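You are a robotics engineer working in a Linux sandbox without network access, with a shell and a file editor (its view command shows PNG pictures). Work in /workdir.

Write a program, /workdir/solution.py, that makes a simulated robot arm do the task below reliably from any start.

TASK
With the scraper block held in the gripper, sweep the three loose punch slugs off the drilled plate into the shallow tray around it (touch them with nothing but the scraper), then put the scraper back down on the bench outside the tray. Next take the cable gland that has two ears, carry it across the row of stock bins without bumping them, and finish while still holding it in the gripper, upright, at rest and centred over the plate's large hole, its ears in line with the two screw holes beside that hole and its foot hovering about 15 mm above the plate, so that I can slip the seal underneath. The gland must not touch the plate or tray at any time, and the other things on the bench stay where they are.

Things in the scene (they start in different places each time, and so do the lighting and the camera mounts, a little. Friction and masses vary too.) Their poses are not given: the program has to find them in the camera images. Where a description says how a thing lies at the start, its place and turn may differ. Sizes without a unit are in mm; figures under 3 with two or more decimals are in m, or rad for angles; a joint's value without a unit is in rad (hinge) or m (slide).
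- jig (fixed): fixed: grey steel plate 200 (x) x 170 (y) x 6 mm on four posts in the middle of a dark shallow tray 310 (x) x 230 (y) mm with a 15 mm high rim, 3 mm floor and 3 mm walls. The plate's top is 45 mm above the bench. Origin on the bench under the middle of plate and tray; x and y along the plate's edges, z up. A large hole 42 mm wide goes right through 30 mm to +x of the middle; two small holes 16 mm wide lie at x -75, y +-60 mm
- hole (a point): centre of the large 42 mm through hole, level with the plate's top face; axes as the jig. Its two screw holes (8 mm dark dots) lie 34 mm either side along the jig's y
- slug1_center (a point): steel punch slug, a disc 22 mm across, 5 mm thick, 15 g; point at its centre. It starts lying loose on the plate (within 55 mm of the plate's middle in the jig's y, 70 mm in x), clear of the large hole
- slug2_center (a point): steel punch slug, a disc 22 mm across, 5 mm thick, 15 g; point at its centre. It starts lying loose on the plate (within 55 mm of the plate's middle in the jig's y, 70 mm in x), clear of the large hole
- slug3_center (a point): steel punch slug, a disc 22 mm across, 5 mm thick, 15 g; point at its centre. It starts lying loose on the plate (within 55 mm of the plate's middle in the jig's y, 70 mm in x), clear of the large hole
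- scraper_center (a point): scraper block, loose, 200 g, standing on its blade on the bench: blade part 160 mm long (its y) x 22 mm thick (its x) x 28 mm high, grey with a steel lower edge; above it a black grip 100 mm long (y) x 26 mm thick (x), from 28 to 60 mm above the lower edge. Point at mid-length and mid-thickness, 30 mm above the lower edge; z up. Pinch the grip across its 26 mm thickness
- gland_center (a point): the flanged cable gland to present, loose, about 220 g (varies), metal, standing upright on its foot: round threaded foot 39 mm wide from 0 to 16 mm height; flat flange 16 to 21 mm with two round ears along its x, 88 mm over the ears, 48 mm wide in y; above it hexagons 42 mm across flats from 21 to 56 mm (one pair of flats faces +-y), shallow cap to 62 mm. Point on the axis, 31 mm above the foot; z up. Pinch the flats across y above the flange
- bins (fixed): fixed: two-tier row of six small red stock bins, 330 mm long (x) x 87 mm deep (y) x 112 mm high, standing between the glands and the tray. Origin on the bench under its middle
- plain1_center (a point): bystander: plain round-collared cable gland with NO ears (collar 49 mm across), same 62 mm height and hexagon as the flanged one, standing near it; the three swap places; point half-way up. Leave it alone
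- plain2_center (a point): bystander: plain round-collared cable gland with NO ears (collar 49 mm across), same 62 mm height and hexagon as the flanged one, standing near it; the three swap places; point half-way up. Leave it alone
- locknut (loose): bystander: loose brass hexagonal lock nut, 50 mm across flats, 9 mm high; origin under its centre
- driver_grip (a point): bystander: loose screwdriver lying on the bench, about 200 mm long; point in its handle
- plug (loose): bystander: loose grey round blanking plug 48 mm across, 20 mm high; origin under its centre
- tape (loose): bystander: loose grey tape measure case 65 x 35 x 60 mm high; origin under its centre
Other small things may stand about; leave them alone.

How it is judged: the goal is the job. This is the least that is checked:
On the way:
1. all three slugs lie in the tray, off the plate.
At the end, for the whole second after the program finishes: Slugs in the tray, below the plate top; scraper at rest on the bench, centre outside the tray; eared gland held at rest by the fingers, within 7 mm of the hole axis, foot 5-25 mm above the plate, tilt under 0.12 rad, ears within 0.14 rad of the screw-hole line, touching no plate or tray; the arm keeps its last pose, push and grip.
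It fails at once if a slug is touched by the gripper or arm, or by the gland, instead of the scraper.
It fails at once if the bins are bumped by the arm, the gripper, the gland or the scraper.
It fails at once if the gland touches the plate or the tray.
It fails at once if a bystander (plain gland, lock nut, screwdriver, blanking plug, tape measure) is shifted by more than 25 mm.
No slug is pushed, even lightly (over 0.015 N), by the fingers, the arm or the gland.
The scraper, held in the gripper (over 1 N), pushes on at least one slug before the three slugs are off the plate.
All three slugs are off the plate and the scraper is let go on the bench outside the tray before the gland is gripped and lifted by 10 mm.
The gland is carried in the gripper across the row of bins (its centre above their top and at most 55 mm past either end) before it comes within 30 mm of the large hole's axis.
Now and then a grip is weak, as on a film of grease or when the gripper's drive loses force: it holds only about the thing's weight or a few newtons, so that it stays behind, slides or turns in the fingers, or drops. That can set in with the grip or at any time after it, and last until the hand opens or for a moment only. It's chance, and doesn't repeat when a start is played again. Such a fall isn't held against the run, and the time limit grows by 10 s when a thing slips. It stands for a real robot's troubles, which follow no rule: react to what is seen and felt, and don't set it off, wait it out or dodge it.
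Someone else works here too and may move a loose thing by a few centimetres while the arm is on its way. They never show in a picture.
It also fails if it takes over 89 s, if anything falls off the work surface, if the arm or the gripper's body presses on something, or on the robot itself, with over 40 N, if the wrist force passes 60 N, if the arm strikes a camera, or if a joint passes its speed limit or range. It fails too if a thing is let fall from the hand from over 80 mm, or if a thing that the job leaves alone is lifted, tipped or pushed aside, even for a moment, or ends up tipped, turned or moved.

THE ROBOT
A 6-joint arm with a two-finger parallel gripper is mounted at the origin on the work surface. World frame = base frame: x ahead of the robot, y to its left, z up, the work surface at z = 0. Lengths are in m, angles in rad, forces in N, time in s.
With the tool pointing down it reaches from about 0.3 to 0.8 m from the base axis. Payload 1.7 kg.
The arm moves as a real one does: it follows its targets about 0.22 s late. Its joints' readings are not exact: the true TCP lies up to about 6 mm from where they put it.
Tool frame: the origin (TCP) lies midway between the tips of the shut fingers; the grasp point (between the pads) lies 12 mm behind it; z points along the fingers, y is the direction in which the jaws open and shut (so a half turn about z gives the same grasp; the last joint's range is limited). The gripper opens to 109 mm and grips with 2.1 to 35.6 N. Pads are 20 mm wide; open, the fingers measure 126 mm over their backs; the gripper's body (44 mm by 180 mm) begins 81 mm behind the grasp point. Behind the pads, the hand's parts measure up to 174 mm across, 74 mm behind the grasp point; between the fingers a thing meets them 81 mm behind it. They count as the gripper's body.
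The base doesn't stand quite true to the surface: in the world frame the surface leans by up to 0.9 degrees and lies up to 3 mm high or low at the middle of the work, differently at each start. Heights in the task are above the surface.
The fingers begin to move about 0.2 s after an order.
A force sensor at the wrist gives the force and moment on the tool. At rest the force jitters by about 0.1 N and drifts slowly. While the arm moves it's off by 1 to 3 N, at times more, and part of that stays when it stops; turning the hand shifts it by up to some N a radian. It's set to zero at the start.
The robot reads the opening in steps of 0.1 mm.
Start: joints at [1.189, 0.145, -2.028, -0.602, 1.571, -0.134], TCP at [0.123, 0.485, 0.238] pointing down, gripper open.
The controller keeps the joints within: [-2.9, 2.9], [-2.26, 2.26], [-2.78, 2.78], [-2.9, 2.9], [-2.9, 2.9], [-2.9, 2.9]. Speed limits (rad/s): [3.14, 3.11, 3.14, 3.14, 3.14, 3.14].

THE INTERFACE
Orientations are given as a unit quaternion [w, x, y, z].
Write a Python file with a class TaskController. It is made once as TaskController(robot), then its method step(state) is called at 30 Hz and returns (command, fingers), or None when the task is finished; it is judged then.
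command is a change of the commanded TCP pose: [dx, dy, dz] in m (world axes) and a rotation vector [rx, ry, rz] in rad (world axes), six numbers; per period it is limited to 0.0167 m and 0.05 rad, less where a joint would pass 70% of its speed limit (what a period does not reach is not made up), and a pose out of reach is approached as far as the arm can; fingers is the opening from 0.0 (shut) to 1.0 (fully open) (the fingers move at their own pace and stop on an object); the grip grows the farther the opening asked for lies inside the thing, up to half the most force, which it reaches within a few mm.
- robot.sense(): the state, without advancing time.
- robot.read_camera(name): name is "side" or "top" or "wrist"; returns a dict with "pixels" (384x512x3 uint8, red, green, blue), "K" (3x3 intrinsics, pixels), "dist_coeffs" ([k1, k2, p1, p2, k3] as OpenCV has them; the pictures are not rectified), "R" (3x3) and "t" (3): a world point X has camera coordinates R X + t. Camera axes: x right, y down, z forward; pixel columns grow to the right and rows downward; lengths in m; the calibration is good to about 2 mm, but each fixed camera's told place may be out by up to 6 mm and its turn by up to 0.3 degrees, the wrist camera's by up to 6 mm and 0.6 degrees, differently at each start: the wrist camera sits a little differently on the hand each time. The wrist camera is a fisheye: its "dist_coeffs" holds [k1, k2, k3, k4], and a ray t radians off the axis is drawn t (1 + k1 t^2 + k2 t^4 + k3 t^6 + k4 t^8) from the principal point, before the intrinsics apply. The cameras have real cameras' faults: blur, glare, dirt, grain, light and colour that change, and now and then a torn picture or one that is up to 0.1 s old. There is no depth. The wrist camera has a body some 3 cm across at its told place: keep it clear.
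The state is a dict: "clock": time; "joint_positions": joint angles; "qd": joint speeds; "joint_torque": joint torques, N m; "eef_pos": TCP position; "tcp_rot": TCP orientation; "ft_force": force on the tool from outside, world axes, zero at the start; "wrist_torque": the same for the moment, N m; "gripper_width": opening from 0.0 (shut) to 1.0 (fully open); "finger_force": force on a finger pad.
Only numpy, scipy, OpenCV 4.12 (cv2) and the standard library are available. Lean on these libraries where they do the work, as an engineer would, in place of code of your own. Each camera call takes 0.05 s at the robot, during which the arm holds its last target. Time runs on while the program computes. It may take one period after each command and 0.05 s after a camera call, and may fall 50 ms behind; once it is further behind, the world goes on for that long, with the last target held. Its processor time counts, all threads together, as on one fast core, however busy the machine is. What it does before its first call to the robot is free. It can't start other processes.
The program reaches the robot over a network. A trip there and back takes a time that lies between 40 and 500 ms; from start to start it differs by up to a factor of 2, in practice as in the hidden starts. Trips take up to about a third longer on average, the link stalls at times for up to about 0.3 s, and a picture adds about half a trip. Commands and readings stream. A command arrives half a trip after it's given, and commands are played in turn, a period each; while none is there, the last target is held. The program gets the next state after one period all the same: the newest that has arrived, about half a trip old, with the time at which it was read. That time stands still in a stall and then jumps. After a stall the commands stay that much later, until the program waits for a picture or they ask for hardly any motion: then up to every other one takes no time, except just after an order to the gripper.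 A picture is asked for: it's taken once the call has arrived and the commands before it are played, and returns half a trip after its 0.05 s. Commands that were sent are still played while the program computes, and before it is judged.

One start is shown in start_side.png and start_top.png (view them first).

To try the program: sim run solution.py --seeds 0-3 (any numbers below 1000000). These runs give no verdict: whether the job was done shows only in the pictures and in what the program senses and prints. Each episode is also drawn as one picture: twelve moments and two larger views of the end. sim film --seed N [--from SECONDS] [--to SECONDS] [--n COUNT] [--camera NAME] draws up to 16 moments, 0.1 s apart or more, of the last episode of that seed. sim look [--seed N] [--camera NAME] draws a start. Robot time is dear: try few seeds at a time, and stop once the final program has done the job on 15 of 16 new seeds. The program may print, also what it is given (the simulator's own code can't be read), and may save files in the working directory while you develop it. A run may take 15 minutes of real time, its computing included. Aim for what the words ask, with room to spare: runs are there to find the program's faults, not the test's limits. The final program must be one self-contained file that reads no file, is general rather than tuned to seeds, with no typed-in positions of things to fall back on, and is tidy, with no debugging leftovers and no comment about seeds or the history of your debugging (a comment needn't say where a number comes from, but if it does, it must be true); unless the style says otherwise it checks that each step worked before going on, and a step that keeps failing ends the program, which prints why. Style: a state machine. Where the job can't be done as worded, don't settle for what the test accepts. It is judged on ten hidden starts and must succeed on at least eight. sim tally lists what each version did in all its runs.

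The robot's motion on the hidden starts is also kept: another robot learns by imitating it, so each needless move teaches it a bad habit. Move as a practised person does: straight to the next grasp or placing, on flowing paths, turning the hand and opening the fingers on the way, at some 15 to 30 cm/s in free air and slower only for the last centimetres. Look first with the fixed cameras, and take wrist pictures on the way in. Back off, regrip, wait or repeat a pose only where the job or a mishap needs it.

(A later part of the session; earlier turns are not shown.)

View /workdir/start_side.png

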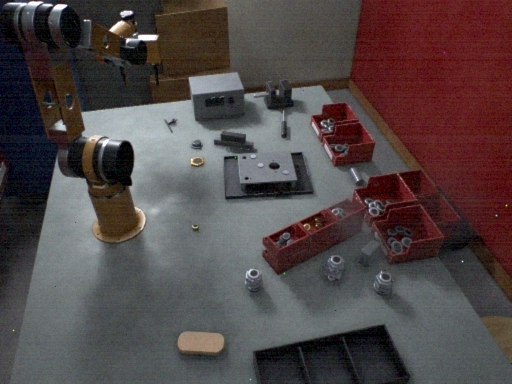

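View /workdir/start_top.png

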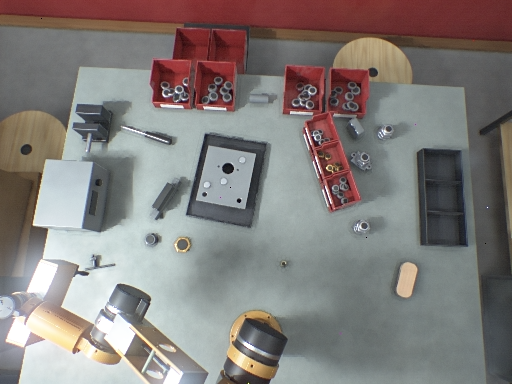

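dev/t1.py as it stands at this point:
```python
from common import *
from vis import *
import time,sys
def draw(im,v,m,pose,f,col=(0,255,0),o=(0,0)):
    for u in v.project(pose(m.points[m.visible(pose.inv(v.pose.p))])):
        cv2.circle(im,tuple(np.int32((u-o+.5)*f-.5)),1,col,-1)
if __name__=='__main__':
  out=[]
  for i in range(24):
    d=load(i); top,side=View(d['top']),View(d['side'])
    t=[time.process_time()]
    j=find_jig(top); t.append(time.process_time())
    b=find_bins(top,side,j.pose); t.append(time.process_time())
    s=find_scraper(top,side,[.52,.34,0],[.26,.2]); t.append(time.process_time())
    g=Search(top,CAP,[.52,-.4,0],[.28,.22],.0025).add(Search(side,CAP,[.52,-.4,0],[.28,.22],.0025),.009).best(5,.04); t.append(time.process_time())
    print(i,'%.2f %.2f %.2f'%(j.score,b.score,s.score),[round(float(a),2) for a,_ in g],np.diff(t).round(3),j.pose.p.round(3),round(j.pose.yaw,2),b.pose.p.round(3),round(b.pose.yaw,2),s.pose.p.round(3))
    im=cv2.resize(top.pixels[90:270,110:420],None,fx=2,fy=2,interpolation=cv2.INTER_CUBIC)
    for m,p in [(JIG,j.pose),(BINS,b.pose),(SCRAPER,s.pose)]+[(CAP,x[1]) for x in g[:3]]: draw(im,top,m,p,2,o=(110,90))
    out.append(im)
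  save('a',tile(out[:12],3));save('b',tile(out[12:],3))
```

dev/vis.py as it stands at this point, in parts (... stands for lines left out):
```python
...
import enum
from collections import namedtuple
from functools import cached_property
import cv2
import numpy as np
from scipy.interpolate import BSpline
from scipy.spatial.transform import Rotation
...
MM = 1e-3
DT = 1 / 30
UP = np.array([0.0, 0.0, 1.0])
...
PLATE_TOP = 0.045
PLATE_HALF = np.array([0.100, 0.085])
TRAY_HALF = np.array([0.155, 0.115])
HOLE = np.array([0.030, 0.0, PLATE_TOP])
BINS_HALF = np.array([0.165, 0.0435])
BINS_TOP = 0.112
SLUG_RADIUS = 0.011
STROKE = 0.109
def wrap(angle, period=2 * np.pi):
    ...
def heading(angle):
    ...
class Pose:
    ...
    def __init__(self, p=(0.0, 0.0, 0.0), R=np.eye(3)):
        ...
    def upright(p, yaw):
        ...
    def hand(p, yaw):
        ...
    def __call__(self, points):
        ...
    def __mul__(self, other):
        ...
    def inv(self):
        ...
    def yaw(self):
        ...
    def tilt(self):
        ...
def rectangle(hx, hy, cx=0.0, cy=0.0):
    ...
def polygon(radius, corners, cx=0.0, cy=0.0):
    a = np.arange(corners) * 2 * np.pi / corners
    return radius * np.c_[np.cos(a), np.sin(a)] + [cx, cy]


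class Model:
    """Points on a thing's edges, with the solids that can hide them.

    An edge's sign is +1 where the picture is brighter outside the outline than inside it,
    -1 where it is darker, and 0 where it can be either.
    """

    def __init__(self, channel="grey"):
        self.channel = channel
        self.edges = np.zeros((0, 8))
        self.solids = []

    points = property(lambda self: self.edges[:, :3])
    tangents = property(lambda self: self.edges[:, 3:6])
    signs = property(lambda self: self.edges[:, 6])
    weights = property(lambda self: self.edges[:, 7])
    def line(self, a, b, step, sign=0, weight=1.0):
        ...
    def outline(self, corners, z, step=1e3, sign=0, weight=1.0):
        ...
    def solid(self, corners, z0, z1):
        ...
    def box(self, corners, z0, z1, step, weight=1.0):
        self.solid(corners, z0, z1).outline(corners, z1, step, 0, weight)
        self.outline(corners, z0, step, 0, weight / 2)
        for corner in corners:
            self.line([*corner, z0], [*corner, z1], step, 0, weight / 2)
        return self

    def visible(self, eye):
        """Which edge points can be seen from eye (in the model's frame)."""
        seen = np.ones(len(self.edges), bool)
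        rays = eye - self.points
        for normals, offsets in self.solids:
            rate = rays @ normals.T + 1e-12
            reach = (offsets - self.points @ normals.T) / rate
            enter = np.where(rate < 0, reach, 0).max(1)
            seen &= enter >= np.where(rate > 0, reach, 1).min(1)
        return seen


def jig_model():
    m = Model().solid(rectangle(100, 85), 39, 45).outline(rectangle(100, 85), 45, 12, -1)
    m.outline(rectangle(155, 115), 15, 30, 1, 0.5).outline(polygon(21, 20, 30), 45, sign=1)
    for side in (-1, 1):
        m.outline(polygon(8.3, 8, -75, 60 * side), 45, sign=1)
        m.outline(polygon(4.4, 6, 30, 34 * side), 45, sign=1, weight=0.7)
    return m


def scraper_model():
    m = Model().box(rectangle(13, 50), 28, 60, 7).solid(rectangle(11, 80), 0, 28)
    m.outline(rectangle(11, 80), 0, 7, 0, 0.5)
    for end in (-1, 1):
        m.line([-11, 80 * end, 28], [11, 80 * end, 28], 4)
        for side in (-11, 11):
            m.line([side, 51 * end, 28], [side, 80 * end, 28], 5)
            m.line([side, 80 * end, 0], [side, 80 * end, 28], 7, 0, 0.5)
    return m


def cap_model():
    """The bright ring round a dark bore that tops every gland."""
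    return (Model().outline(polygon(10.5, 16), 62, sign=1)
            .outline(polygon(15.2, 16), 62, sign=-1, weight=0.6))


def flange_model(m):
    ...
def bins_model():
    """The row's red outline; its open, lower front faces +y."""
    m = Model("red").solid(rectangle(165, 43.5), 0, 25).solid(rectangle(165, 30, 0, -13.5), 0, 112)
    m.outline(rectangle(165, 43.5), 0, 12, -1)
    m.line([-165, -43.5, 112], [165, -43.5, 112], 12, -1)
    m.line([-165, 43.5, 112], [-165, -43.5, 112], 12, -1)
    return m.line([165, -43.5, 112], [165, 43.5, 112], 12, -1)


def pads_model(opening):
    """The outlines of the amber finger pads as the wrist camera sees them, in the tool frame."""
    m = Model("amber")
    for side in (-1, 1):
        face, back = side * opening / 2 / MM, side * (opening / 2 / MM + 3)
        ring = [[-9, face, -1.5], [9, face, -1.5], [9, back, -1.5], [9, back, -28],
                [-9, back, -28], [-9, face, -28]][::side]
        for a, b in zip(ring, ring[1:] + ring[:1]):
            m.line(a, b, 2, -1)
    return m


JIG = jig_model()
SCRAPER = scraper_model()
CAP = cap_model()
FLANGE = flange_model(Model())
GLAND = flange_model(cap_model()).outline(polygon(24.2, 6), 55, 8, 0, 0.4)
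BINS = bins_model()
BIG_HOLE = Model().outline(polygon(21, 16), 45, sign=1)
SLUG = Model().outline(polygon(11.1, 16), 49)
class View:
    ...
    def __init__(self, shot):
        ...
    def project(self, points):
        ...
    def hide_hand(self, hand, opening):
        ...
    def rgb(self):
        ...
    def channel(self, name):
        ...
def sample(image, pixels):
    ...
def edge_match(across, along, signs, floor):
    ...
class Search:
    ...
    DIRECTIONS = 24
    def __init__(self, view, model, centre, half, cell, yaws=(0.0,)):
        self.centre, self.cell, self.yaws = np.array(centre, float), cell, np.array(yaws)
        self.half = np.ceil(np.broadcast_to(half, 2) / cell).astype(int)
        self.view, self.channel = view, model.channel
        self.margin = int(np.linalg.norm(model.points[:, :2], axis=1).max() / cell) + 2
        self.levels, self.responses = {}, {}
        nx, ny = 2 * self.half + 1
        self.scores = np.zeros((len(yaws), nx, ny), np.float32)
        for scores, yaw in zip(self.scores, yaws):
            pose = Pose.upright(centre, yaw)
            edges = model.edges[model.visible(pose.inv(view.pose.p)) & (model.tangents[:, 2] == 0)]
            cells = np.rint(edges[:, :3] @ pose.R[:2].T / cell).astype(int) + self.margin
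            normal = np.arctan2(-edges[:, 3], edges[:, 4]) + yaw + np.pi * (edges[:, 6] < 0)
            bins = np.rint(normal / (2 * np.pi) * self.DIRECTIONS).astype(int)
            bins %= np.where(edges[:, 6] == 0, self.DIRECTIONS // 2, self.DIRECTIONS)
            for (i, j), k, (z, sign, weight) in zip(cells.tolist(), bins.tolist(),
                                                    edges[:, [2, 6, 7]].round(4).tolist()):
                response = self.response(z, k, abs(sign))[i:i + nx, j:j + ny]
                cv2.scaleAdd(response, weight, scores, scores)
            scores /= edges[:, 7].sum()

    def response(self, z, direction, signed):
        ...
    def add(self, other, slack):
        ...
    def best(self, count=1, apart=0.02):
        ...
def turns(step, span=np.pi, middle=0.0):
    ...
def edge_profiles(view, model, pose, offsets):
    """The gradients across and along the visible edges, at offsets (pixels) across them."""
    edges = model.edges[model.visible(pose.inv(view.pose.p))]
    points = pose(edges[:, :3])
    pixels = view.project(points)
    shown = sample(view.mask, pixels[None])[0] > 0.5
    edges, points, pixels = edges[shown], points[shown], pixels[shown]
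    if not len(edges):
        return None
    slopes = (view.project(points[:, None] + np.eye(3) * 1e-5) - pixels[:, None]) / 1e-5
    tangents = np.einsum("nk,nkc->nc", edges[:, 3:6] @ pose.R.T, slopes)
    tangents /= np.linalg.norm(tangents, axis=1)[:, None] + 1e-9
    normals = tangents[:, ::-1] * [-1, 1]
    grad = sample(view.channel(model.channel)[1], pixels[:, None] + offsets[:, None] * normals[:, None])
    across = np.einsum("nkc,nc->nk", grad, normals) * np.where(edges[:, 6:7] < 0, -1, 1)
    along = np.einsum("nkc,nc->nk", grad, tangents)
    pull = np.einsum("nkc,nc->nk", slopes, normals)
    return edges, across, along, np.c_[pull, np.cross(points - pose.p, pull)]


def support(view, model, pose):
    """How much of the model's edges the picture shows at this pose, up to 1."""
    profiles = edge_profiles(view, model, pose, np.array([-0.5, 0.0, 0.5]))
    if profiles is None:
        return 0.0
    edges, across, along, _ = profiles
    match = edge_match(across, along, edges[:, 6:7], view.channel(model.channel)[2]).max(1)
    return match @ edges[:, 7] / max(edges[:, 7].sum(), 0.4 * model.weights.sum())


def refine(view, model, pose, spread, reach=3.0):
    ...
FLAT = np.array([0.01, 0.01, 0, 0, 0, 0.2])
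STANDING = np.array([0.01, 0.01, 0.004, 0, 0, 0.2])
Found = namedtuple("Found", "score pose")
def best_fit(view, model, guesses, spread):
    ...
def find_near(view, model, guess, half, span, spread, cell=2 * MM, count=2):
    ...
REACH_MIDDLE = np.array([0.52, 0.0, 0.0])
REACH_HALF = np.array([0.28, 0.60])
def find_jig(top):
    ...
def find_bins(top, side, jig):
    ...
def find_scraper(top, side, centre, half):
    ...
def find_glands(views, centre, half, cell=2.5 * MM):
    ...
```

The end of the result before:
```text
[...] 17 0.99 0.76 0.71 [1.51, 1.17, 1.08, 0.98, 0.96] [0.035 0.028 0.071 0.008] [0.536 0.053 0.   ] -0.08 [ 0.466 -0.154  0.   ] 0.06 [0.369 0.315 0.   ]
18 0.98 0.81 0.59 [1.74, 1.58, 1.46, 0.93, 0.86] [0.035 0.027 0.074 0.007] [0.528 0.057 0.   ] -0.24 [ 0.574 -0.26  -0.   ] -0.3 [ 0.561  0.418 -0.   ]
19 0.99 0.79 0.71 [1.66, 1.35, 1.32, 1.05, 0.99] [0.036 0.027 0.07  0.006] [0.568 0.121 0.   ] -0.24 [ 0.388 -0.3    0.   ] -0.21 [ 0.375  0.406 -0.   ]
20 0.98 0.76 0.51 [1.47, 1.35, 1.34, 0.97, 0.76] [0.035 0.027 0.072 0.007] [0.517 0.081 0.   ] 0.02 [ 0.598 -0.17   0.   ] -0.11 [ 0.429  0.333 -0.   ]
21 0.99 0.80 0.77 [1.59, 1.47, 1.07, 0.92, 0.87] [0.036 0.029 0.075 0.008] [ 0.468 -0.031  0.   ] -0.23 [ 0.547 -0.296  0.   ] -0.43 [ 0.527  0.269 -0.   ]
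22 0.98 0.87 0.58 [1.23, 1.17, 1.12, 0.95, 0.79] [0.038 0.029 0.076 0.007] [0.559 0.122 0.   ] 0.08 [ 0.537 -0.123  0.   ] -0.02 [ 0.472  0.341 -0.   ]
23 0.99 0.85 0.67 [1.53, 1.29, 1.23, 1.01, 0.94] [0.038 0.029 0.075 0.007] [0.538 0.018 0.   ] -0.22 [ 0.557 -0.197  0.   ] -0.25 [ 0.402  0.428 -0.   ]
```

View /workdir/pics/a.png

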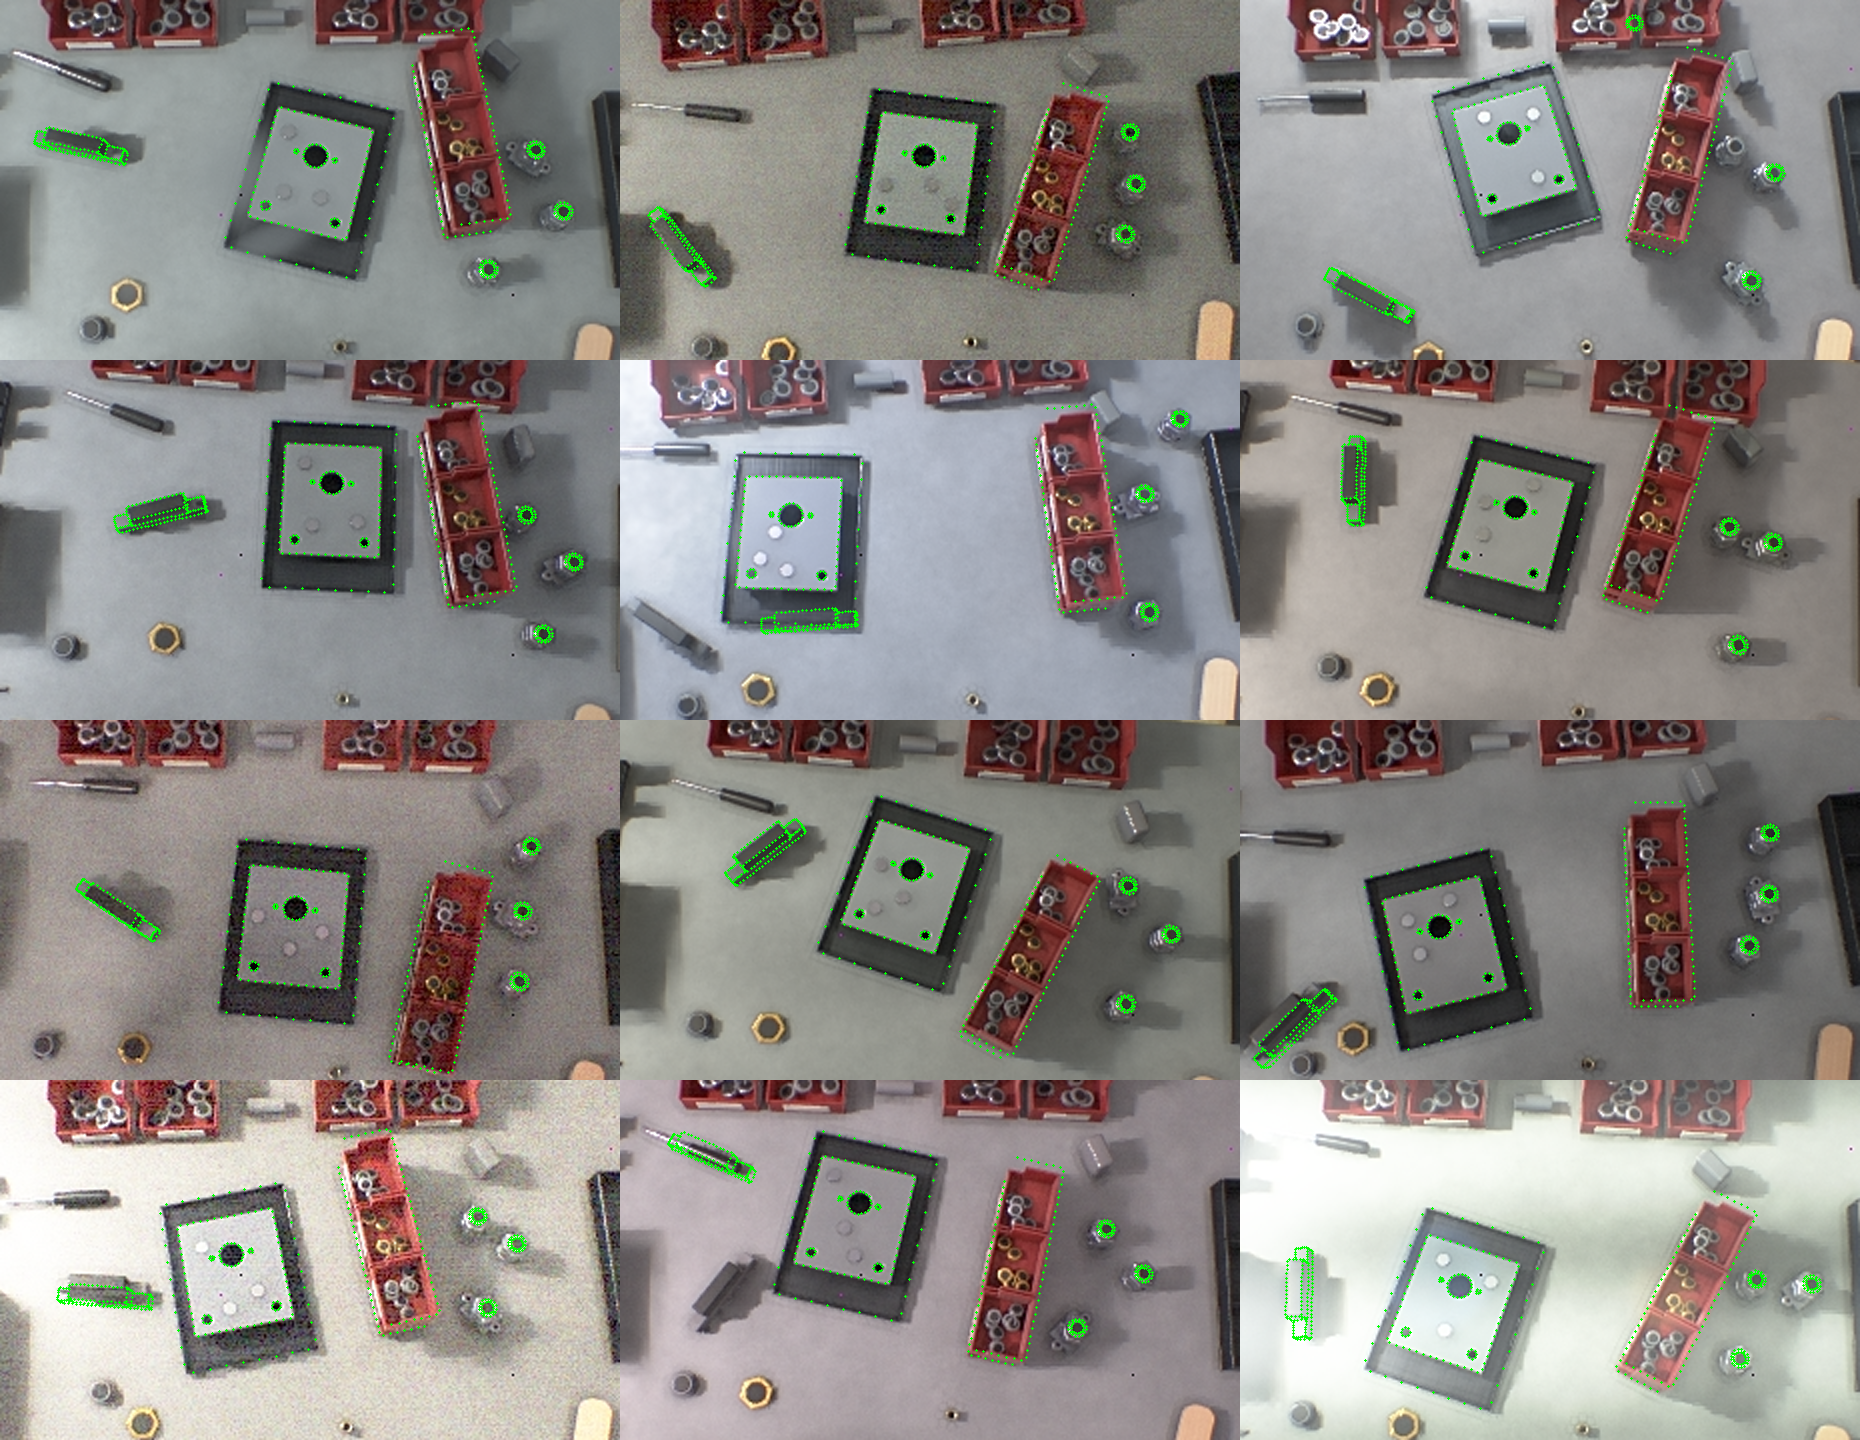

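```bash
cd /workdir/dev; cat > t2.py <<'E'
from t1 import *
out=[]
for i in (0,3,4,8):
    d=load(i); top,side=View(d['top']),View(d['side'])
    j=find_jig(top); b=find_bins(top,side,j.pose).pose
    row=[]
    for v in (top,side):
        o=np.int32(v.project(b.p+[0,0,.05]))-[75,50 if v is side else 65]
        im=cv2.resize(v.pixels[o[1]:o[1]+(100 if v is side else 130),o[0]:o[0]+150],None,fx=5,fy=5,interpolation=cv2.INTER_CUBIC); draw(im,v,BINS,b,5,o=o); row.append(im)
    out.append(np.vstack(row)[:, 130:-130] if 0 else np.vstack(row))
save('a',np.hstack(out[:3]))
out=[]
for i in range(24):
    d=load(i); out.append(np.vstack([cv2.resize(d['top']['pixels'][105:260,110:215],None,fx=2.2,fy=2.2,interpolation=cv2.INTER_CUBIC),cv2.resize(d['side']['pixels'][100:185,180:300],(231,164),interpolation=cv2.INTER_CUBIC)]))
save('b',tile(out,8))
E
python3 t2.py
```

View /workdir/pics/a.png

View /workdir/pics/b.png

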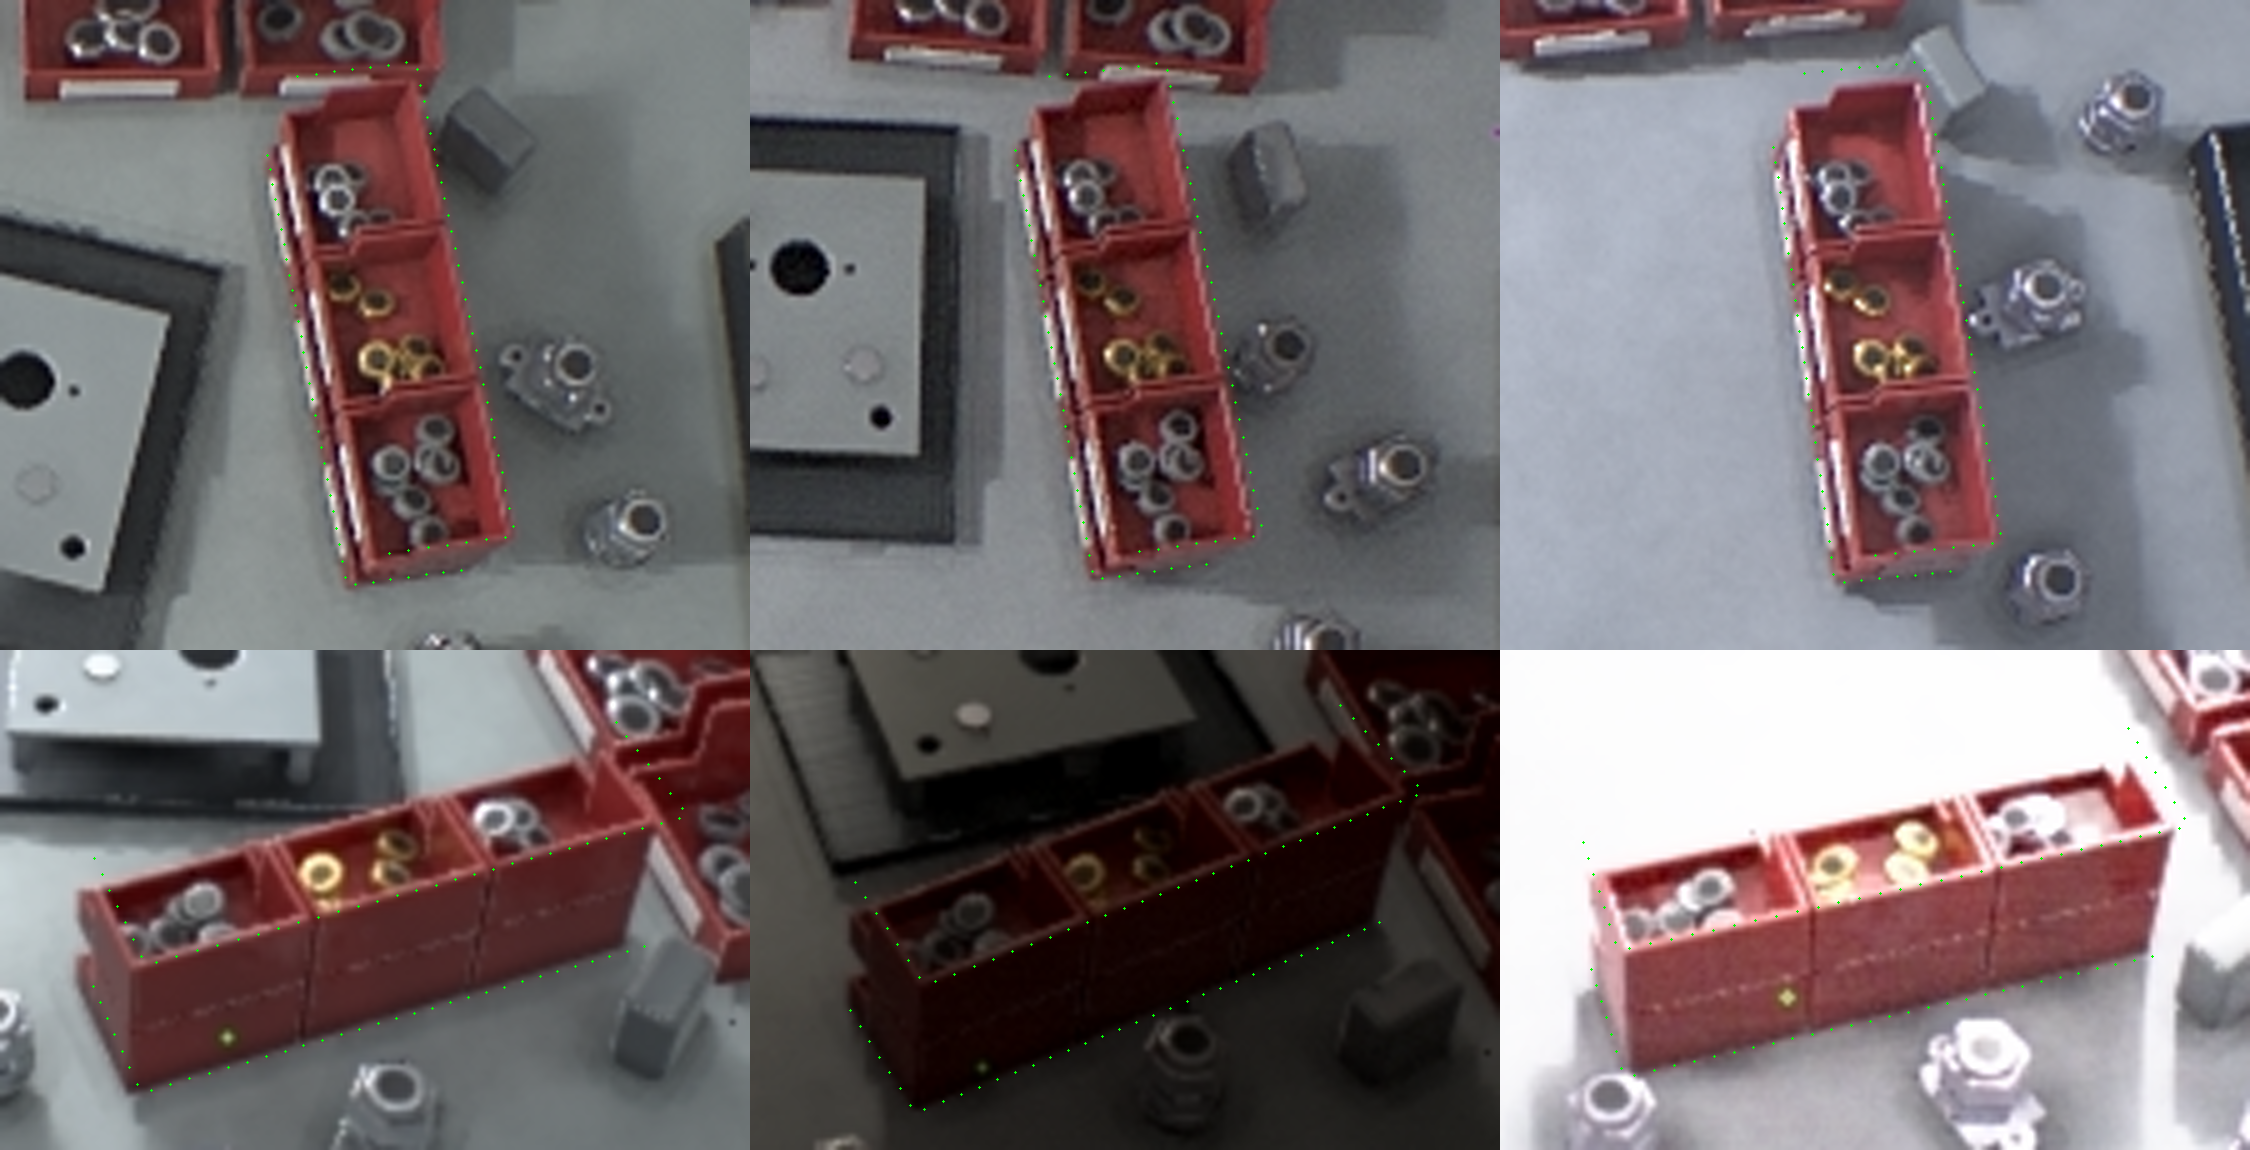

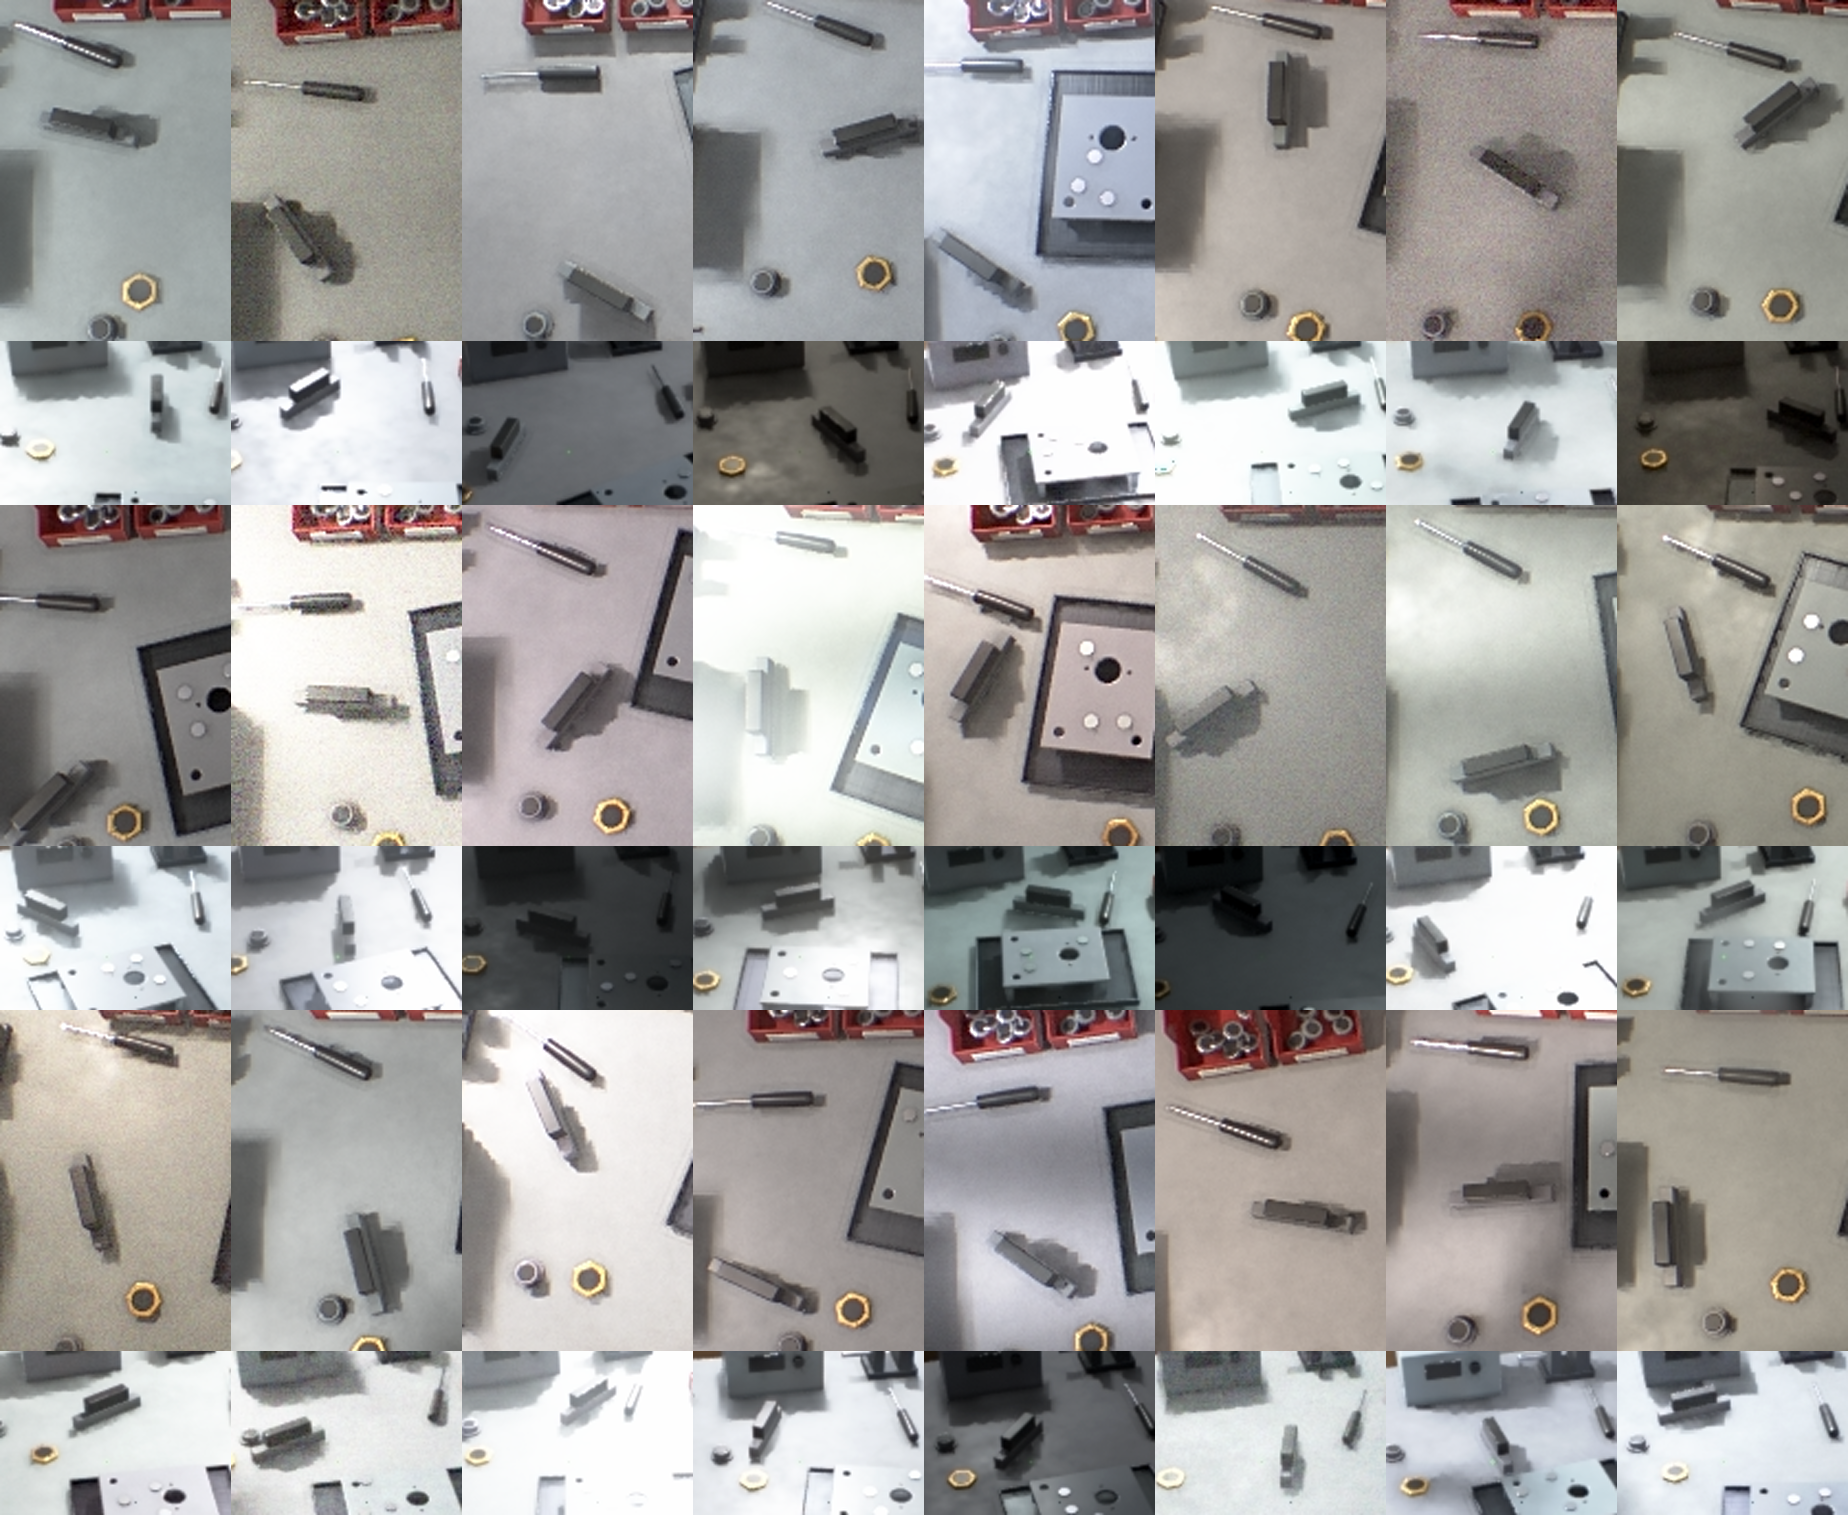

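```bash
cd /workdir/dev; python3 - <<'E'
s=open('vis.py').read()
a=s.index('    def visible(self, eye):'); b=s.index('def jig_model')
s=s[:a]+'''    def hits(self, starts, rays):
        """Which of the segments from starts to starts + rays pass through a solid."""
        hit = np.zeros(len(starts), bool)
        for normals, offsets in self.solids:
            rate = rays @ normals.T + 1e-12
            reach = (offsets - starts @ normals.T) / rate
            hit |= np.where(rate < 0, reach, 0).max(1) < np.where(rate > 0, reach, 1).min(1)
        return hit

    def seen_from(self, eye):
        """The edges visible from eye (in the model's frame), the silhouette's signs filled in."""
        edges = self.edges[~self.hits(self.points, eye - self.points)]
        if self.silhouette:
            rays = edges[:, :3] - eye
            aside = np.cross(rays, edges[:, 3:6])
            aside *= 1.5 * MM / (np.linalg.norm(aside, axis=1)[:, None] + 1e-12)
            outer, inner = (self.hits(eye + 0 * rays, 2 * (rays + k * aside)) for k in (1, -1))
            edges[:, 6] = self.silhouette * (inner * 1.0 - outer)
            edges[edges[:, 6] == 0, 7] *= self.inner_weight
        return edges


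'''+s[b:]
s=s.replace('''    def __init__(self, channel="grey"):
        self.channel = channel
''','''    def __init__(self, channel="grey", silhouette=0, inner_weight=1.0):
        self.channel, self.silhouette, self.inner_weight = channel, silhouette, inner_weight
''')
s=s.replace('''    tangents = property(lambda self: self.edges[:, 3:6])
    signs = property(lambda self: self.edges[:, 6])
''','')
s=s.replace('''edges = model.edges[model.visible(pose.inv(view.pose.p)) & (model.tangents[:, 2] == 0)]
''','''edges = model.seen_from(pose.inv(view.pose.p))
            edges = edges[(edges[:, 5] == 0) & (edges[:, 7] > 0)]
''')
s=s.replace("model.edges[model.visible(pose.inv(view.pose.p))]","model.seen_from(pose.inv(view.pose.p))")
a=s.index('def scraper_model'); b=s.index('def cap_model')
s=s[:a]+'''def scraper_model(silhouette):
    """The short edges count double: they tell the scraper from any other dark bar."""
    m = Model("grey", silhouette).solid(rectangle(13, 50), 28, 60).solid(rectangle(11, 80), 0, 28)
    for end in (-1, 1):
        for half, y, z, weight in ((13, 50, 60, 3), (11, 50, 28, 1.5), (11, 80, 28, 1.5), (11, 80, 0, 1)):
            m.line([-half, y * end, z], [half, y * end, z], 5, 0, weight)
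        for half, y, z, weight in ((13, 50, 60, 1), (13, 50, 28, 0.5), (11, 80, 0, 0.5)):
            m.line([half * end, -y, z], [half * end, y, z], 8, 0, weight)
        for side in (-1, 1):
            m.line([11 * side, 51 * end, 28], [11 * side, 80 * end, 28], 6)
            m.line([11 * side, 80 * end, 0], [11 * side, 80 * end, 28], 7)
            m.line([13 * side, 50 * end, 28], [13 * side, 50 * end, 60], 7)
    return m


'''+s[b:]
a=s.index('    m = Model("red")'); b=s.index('def pads_model')
s=s[:a]+'''    m = Model("red", silhouette=-1, inner_weight=0.0).box(rectangle(162, 42), 0, 30, 12)
    return m.box(rectangle(162, 42), 56, 86, 12).box(rectangle(162, 28, 0, -14), 0, 112, 12)


'''+s[b:]
s=s.replace("SCRAPER = scraper_model()","SCRAPER = scraper_model(0)\nDARK_SCRAPER = scraper_model(1)")
s=s.replace("0.4 * model.weights.sum())","0.25 * model.weights.sum())")
open('vis.py','w').write(s)
E
sed -i 's/for u in v.project.*/for u in v.project(pose((lambda e:e[e[:,7]>0,:3])(m.seen_from(pose.inv(v.pose.p))))):/' t1.py
cat > t3.py <<'E'
from t1 import *
for i in range(24):
    d=load(i); top,side=View(d['top']),View(d['side']); j=find_jig(top).pose
    o=[]
    for M in (SCRAPER,DARK_SCRAPER):
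        yaws=turns(.075); c,h=[.52,.34,0],[.26,.2]
        s=Search(top,M,c,h,.0035,yaws).add(Search(side,M,c,h,.0035,yaws),.007)
        cs=[(a,p) for a,p in s.best(8,.06) if (abs(j.inv(p.p)[:2])>TRAY_HALF).any()][:3]
        r=[]
        for a,p in cs:
            q=best_fit(top,M,[(a,p)],FLAT); w=find_near(side,M,q.pose,.014,.2,FLAT,.003,1)
            r.append('%.2f(%.2f,%.2f)'%(a,q.score,w.score))
        o.append(' '.join(r)+' '+str(cs[0][1].p[:2].round(2)))
    print(i,' | '.join(o))
E
python3 t3.py; python3 t2.py
```

```text
0 0.98(0.62,0.72) 0.50(0.23,0.28) 0.50(0.25,0.31) [0.6  0.37] | 1.15(0.65,0.76) 0.64(0.27,0.37) 0.62(0.30,0.49) [0.6  0.37]
1 0.85(0.48,0.64) 0.60(0.32,0.44) 0.56(0.27,0.28) [0.46 0.41] | 0.91(0.41,0.57) 0.73(0.36,0.50) 0.67(0.34,0.37) [0.46 0.39]
2 0.82(0.62,0.57) 0.63(0.53,0.25) 0.56(0.53,0.24) [0.33 0.29] | 0.85(0.65,0.60) 0.72(0.50,0.40) 0.68(0.57,0.26) [0.33 0.29]
3 0.87(0.50,0.64) 0.54(0.22,0.36) 0.54(0.17,0.26) [0.53 0.27] | 1.04(0.57,0.55) 0.70(0.34,0.12) 0.70(0.32,0.44) [0.52 0.23]
4 0.87(0.70,0.58) 0.69(0.53,0.45) 0.64(0.37,0.45) [0.42 0.43] | 0.86(0.48,0.53) 0.81(0.59,0.40) 0.73(0.44,0.49) [0.72 0.37]
5 1.00(0.59,0.58) 0.69(0.24,0.21) 0.61(0.42,0.30) [0.6  0.35] | 1.12(0.64,0.65) 0.69(0.37,0.49) 0.61(0.26,0.37) [0.6  0.35]
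6 0.94(0.55,0.59) 0.47(0.27,0.30) 0.46(0.34,0.33) [0.51 0.3 ] | 1.07(0.56,0.65) 0.56(0.33,0.33) 0.56(0.24,0.32) [0.51 0.3 ]
7 1.00(0.69,0.52) 0.60(0.27,0.26) 0.57(0.38,0.41) [0.6  0.29] | 1.15(0.77,0.59) 0.69(0.37,0.41) 0.69(0.36,0.47) [0.6  0.29]
8 0.87(0.49,0.63) 0.52(0.31,0.35) 0.49(0.28,0.32) [0.36 0.42] | 0.88(0.30,0.55) 0.63(0.35,0.45) 0.61(0.38,0.23) [0.36 0.39]
9 0.85(0.39,0.70) 0.57(0.31,0.31) 0.53(0.31,0.50) [0.49 0.34] | 0.99(0.46,0.75) 0.76(0.49,0.43) 0.71(0.30,0.50) [0.49 0.34]
10 0.90(0.38,0.40) 0.57(0.31,0.51) 0.52(0.31,0.36) [0.44 0.31] | 1.07(0.65,0.50) 0.68(0.33,0.37) 0.67(0.37,0.45) [0.44 0.33]
11 0.91(0.52,0.59) 0.63(0.39,0.35) 0.55(0.24,0.29) [0.44 0.42] | 0.92(0.36,0.63) 0.65(0.34,0.37) 0.60(0.22,0.54) [0.44 0.4 ]
12 1.08(0.70,0.65) 0.58(0.23,0.37) 0.57(0.23,0.38) [0.55 0.42] | 1.26(0.77,0.70) 0.70(0.33,0.54) 0.70(0.35,0.55) [0.55 0.42]
13 0.73(0.40,0.35) 0.66(0.19,0.42) 0.57(0.24,0.54) [0.45 0.41] | 0.91(0.44,0.50) 0.68(0.27,0.65) 0.64(0.23,0.40) [0.45 0.41]
14 0.84(0.49,0.61) 0.58(0.45,0.50) 0.55(0.21,0.42) [0.35 0.31] | 0.92(0.49,0.67) 0.84(0.45,0.62) 0.78(0.45,0.47) [0.35 0.31]
15 1.00(0.60,0.53) 0.61(0.20,0.40) 0.60(0.25,0.43) [0.53 0.43] | 1.08(0.63,0.60) 0.77(0.35,0.49) 0.66(0.25,0.50) [0.53 0.43]
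16 0.91(0.51,0.56) 0.60(0.43,0.32) 0.59(0.23,0.40) [0.46 0.38] | 1.07(0.55,0.65) 0.70(0.44,0.47) 0.66(0.42,0.41) [0.46 0.38]
17 1.07(0.72,0.55) 0.51(0.18,0.20) 0.50(0.30,0.20) [0.37 0.31] | 1.10(0.75,0.53) 0.62(0.34,0.29) 0.56(0.39,0.27) [0.37 0.31]
18 0.80(0.59,0.38) 0.58(0.27,0.21) 0.58(0.44,0.42) [0.56 0.41] | 0.93(0.59,0.51) 0.65(0.49,0.47) 0.63(0.33,0.37) [0.56 0.41]
19 1.08(0.68,0.72) 0.75(0.42,0.34) 0.65(0.33,0.42) [0.37 0.41] | 0.85(0.48,0.57) 0.84(0.47,0.50) 0.80(0.38,0.49) [0.38 0.38]
20 0.82(0.51,0.62) 0.53(0.21,0.12) 0.51(0.22,0.17) [0.43 0.33] | 0.75(0.32,0.38) 0.67(0.30,0.28) 0.67(0.56,0.37) [0.39 0.24]
21 0.91(0.72,0.70) 0.54(0.20,0.25) 0.53(0.37,0.38) [0.53 0.27] | 1.00(0.52,0.73) 0.69(0.33,0.22) 0.60(0.36,0.41) [0.52 0.24]
22 0.92(0.53,0.65) 0.56(0.28,0.45) 0.56(0.23,0.40) [0.47 0.34] | 1.02(0.53,0.70) 0.73(0.29,0.39) 0.67(0.09,0.49) [0.47 0.34]
23 1.06(0.71,0.58) 0.57(0.34,0.40) 0.57(0.22,0.40) [0.4  0.43] | 0.99(0.50,0.59) 0.71(0.41,0.46) 0.70(0.37,0.39) [0.4  0.41]
```

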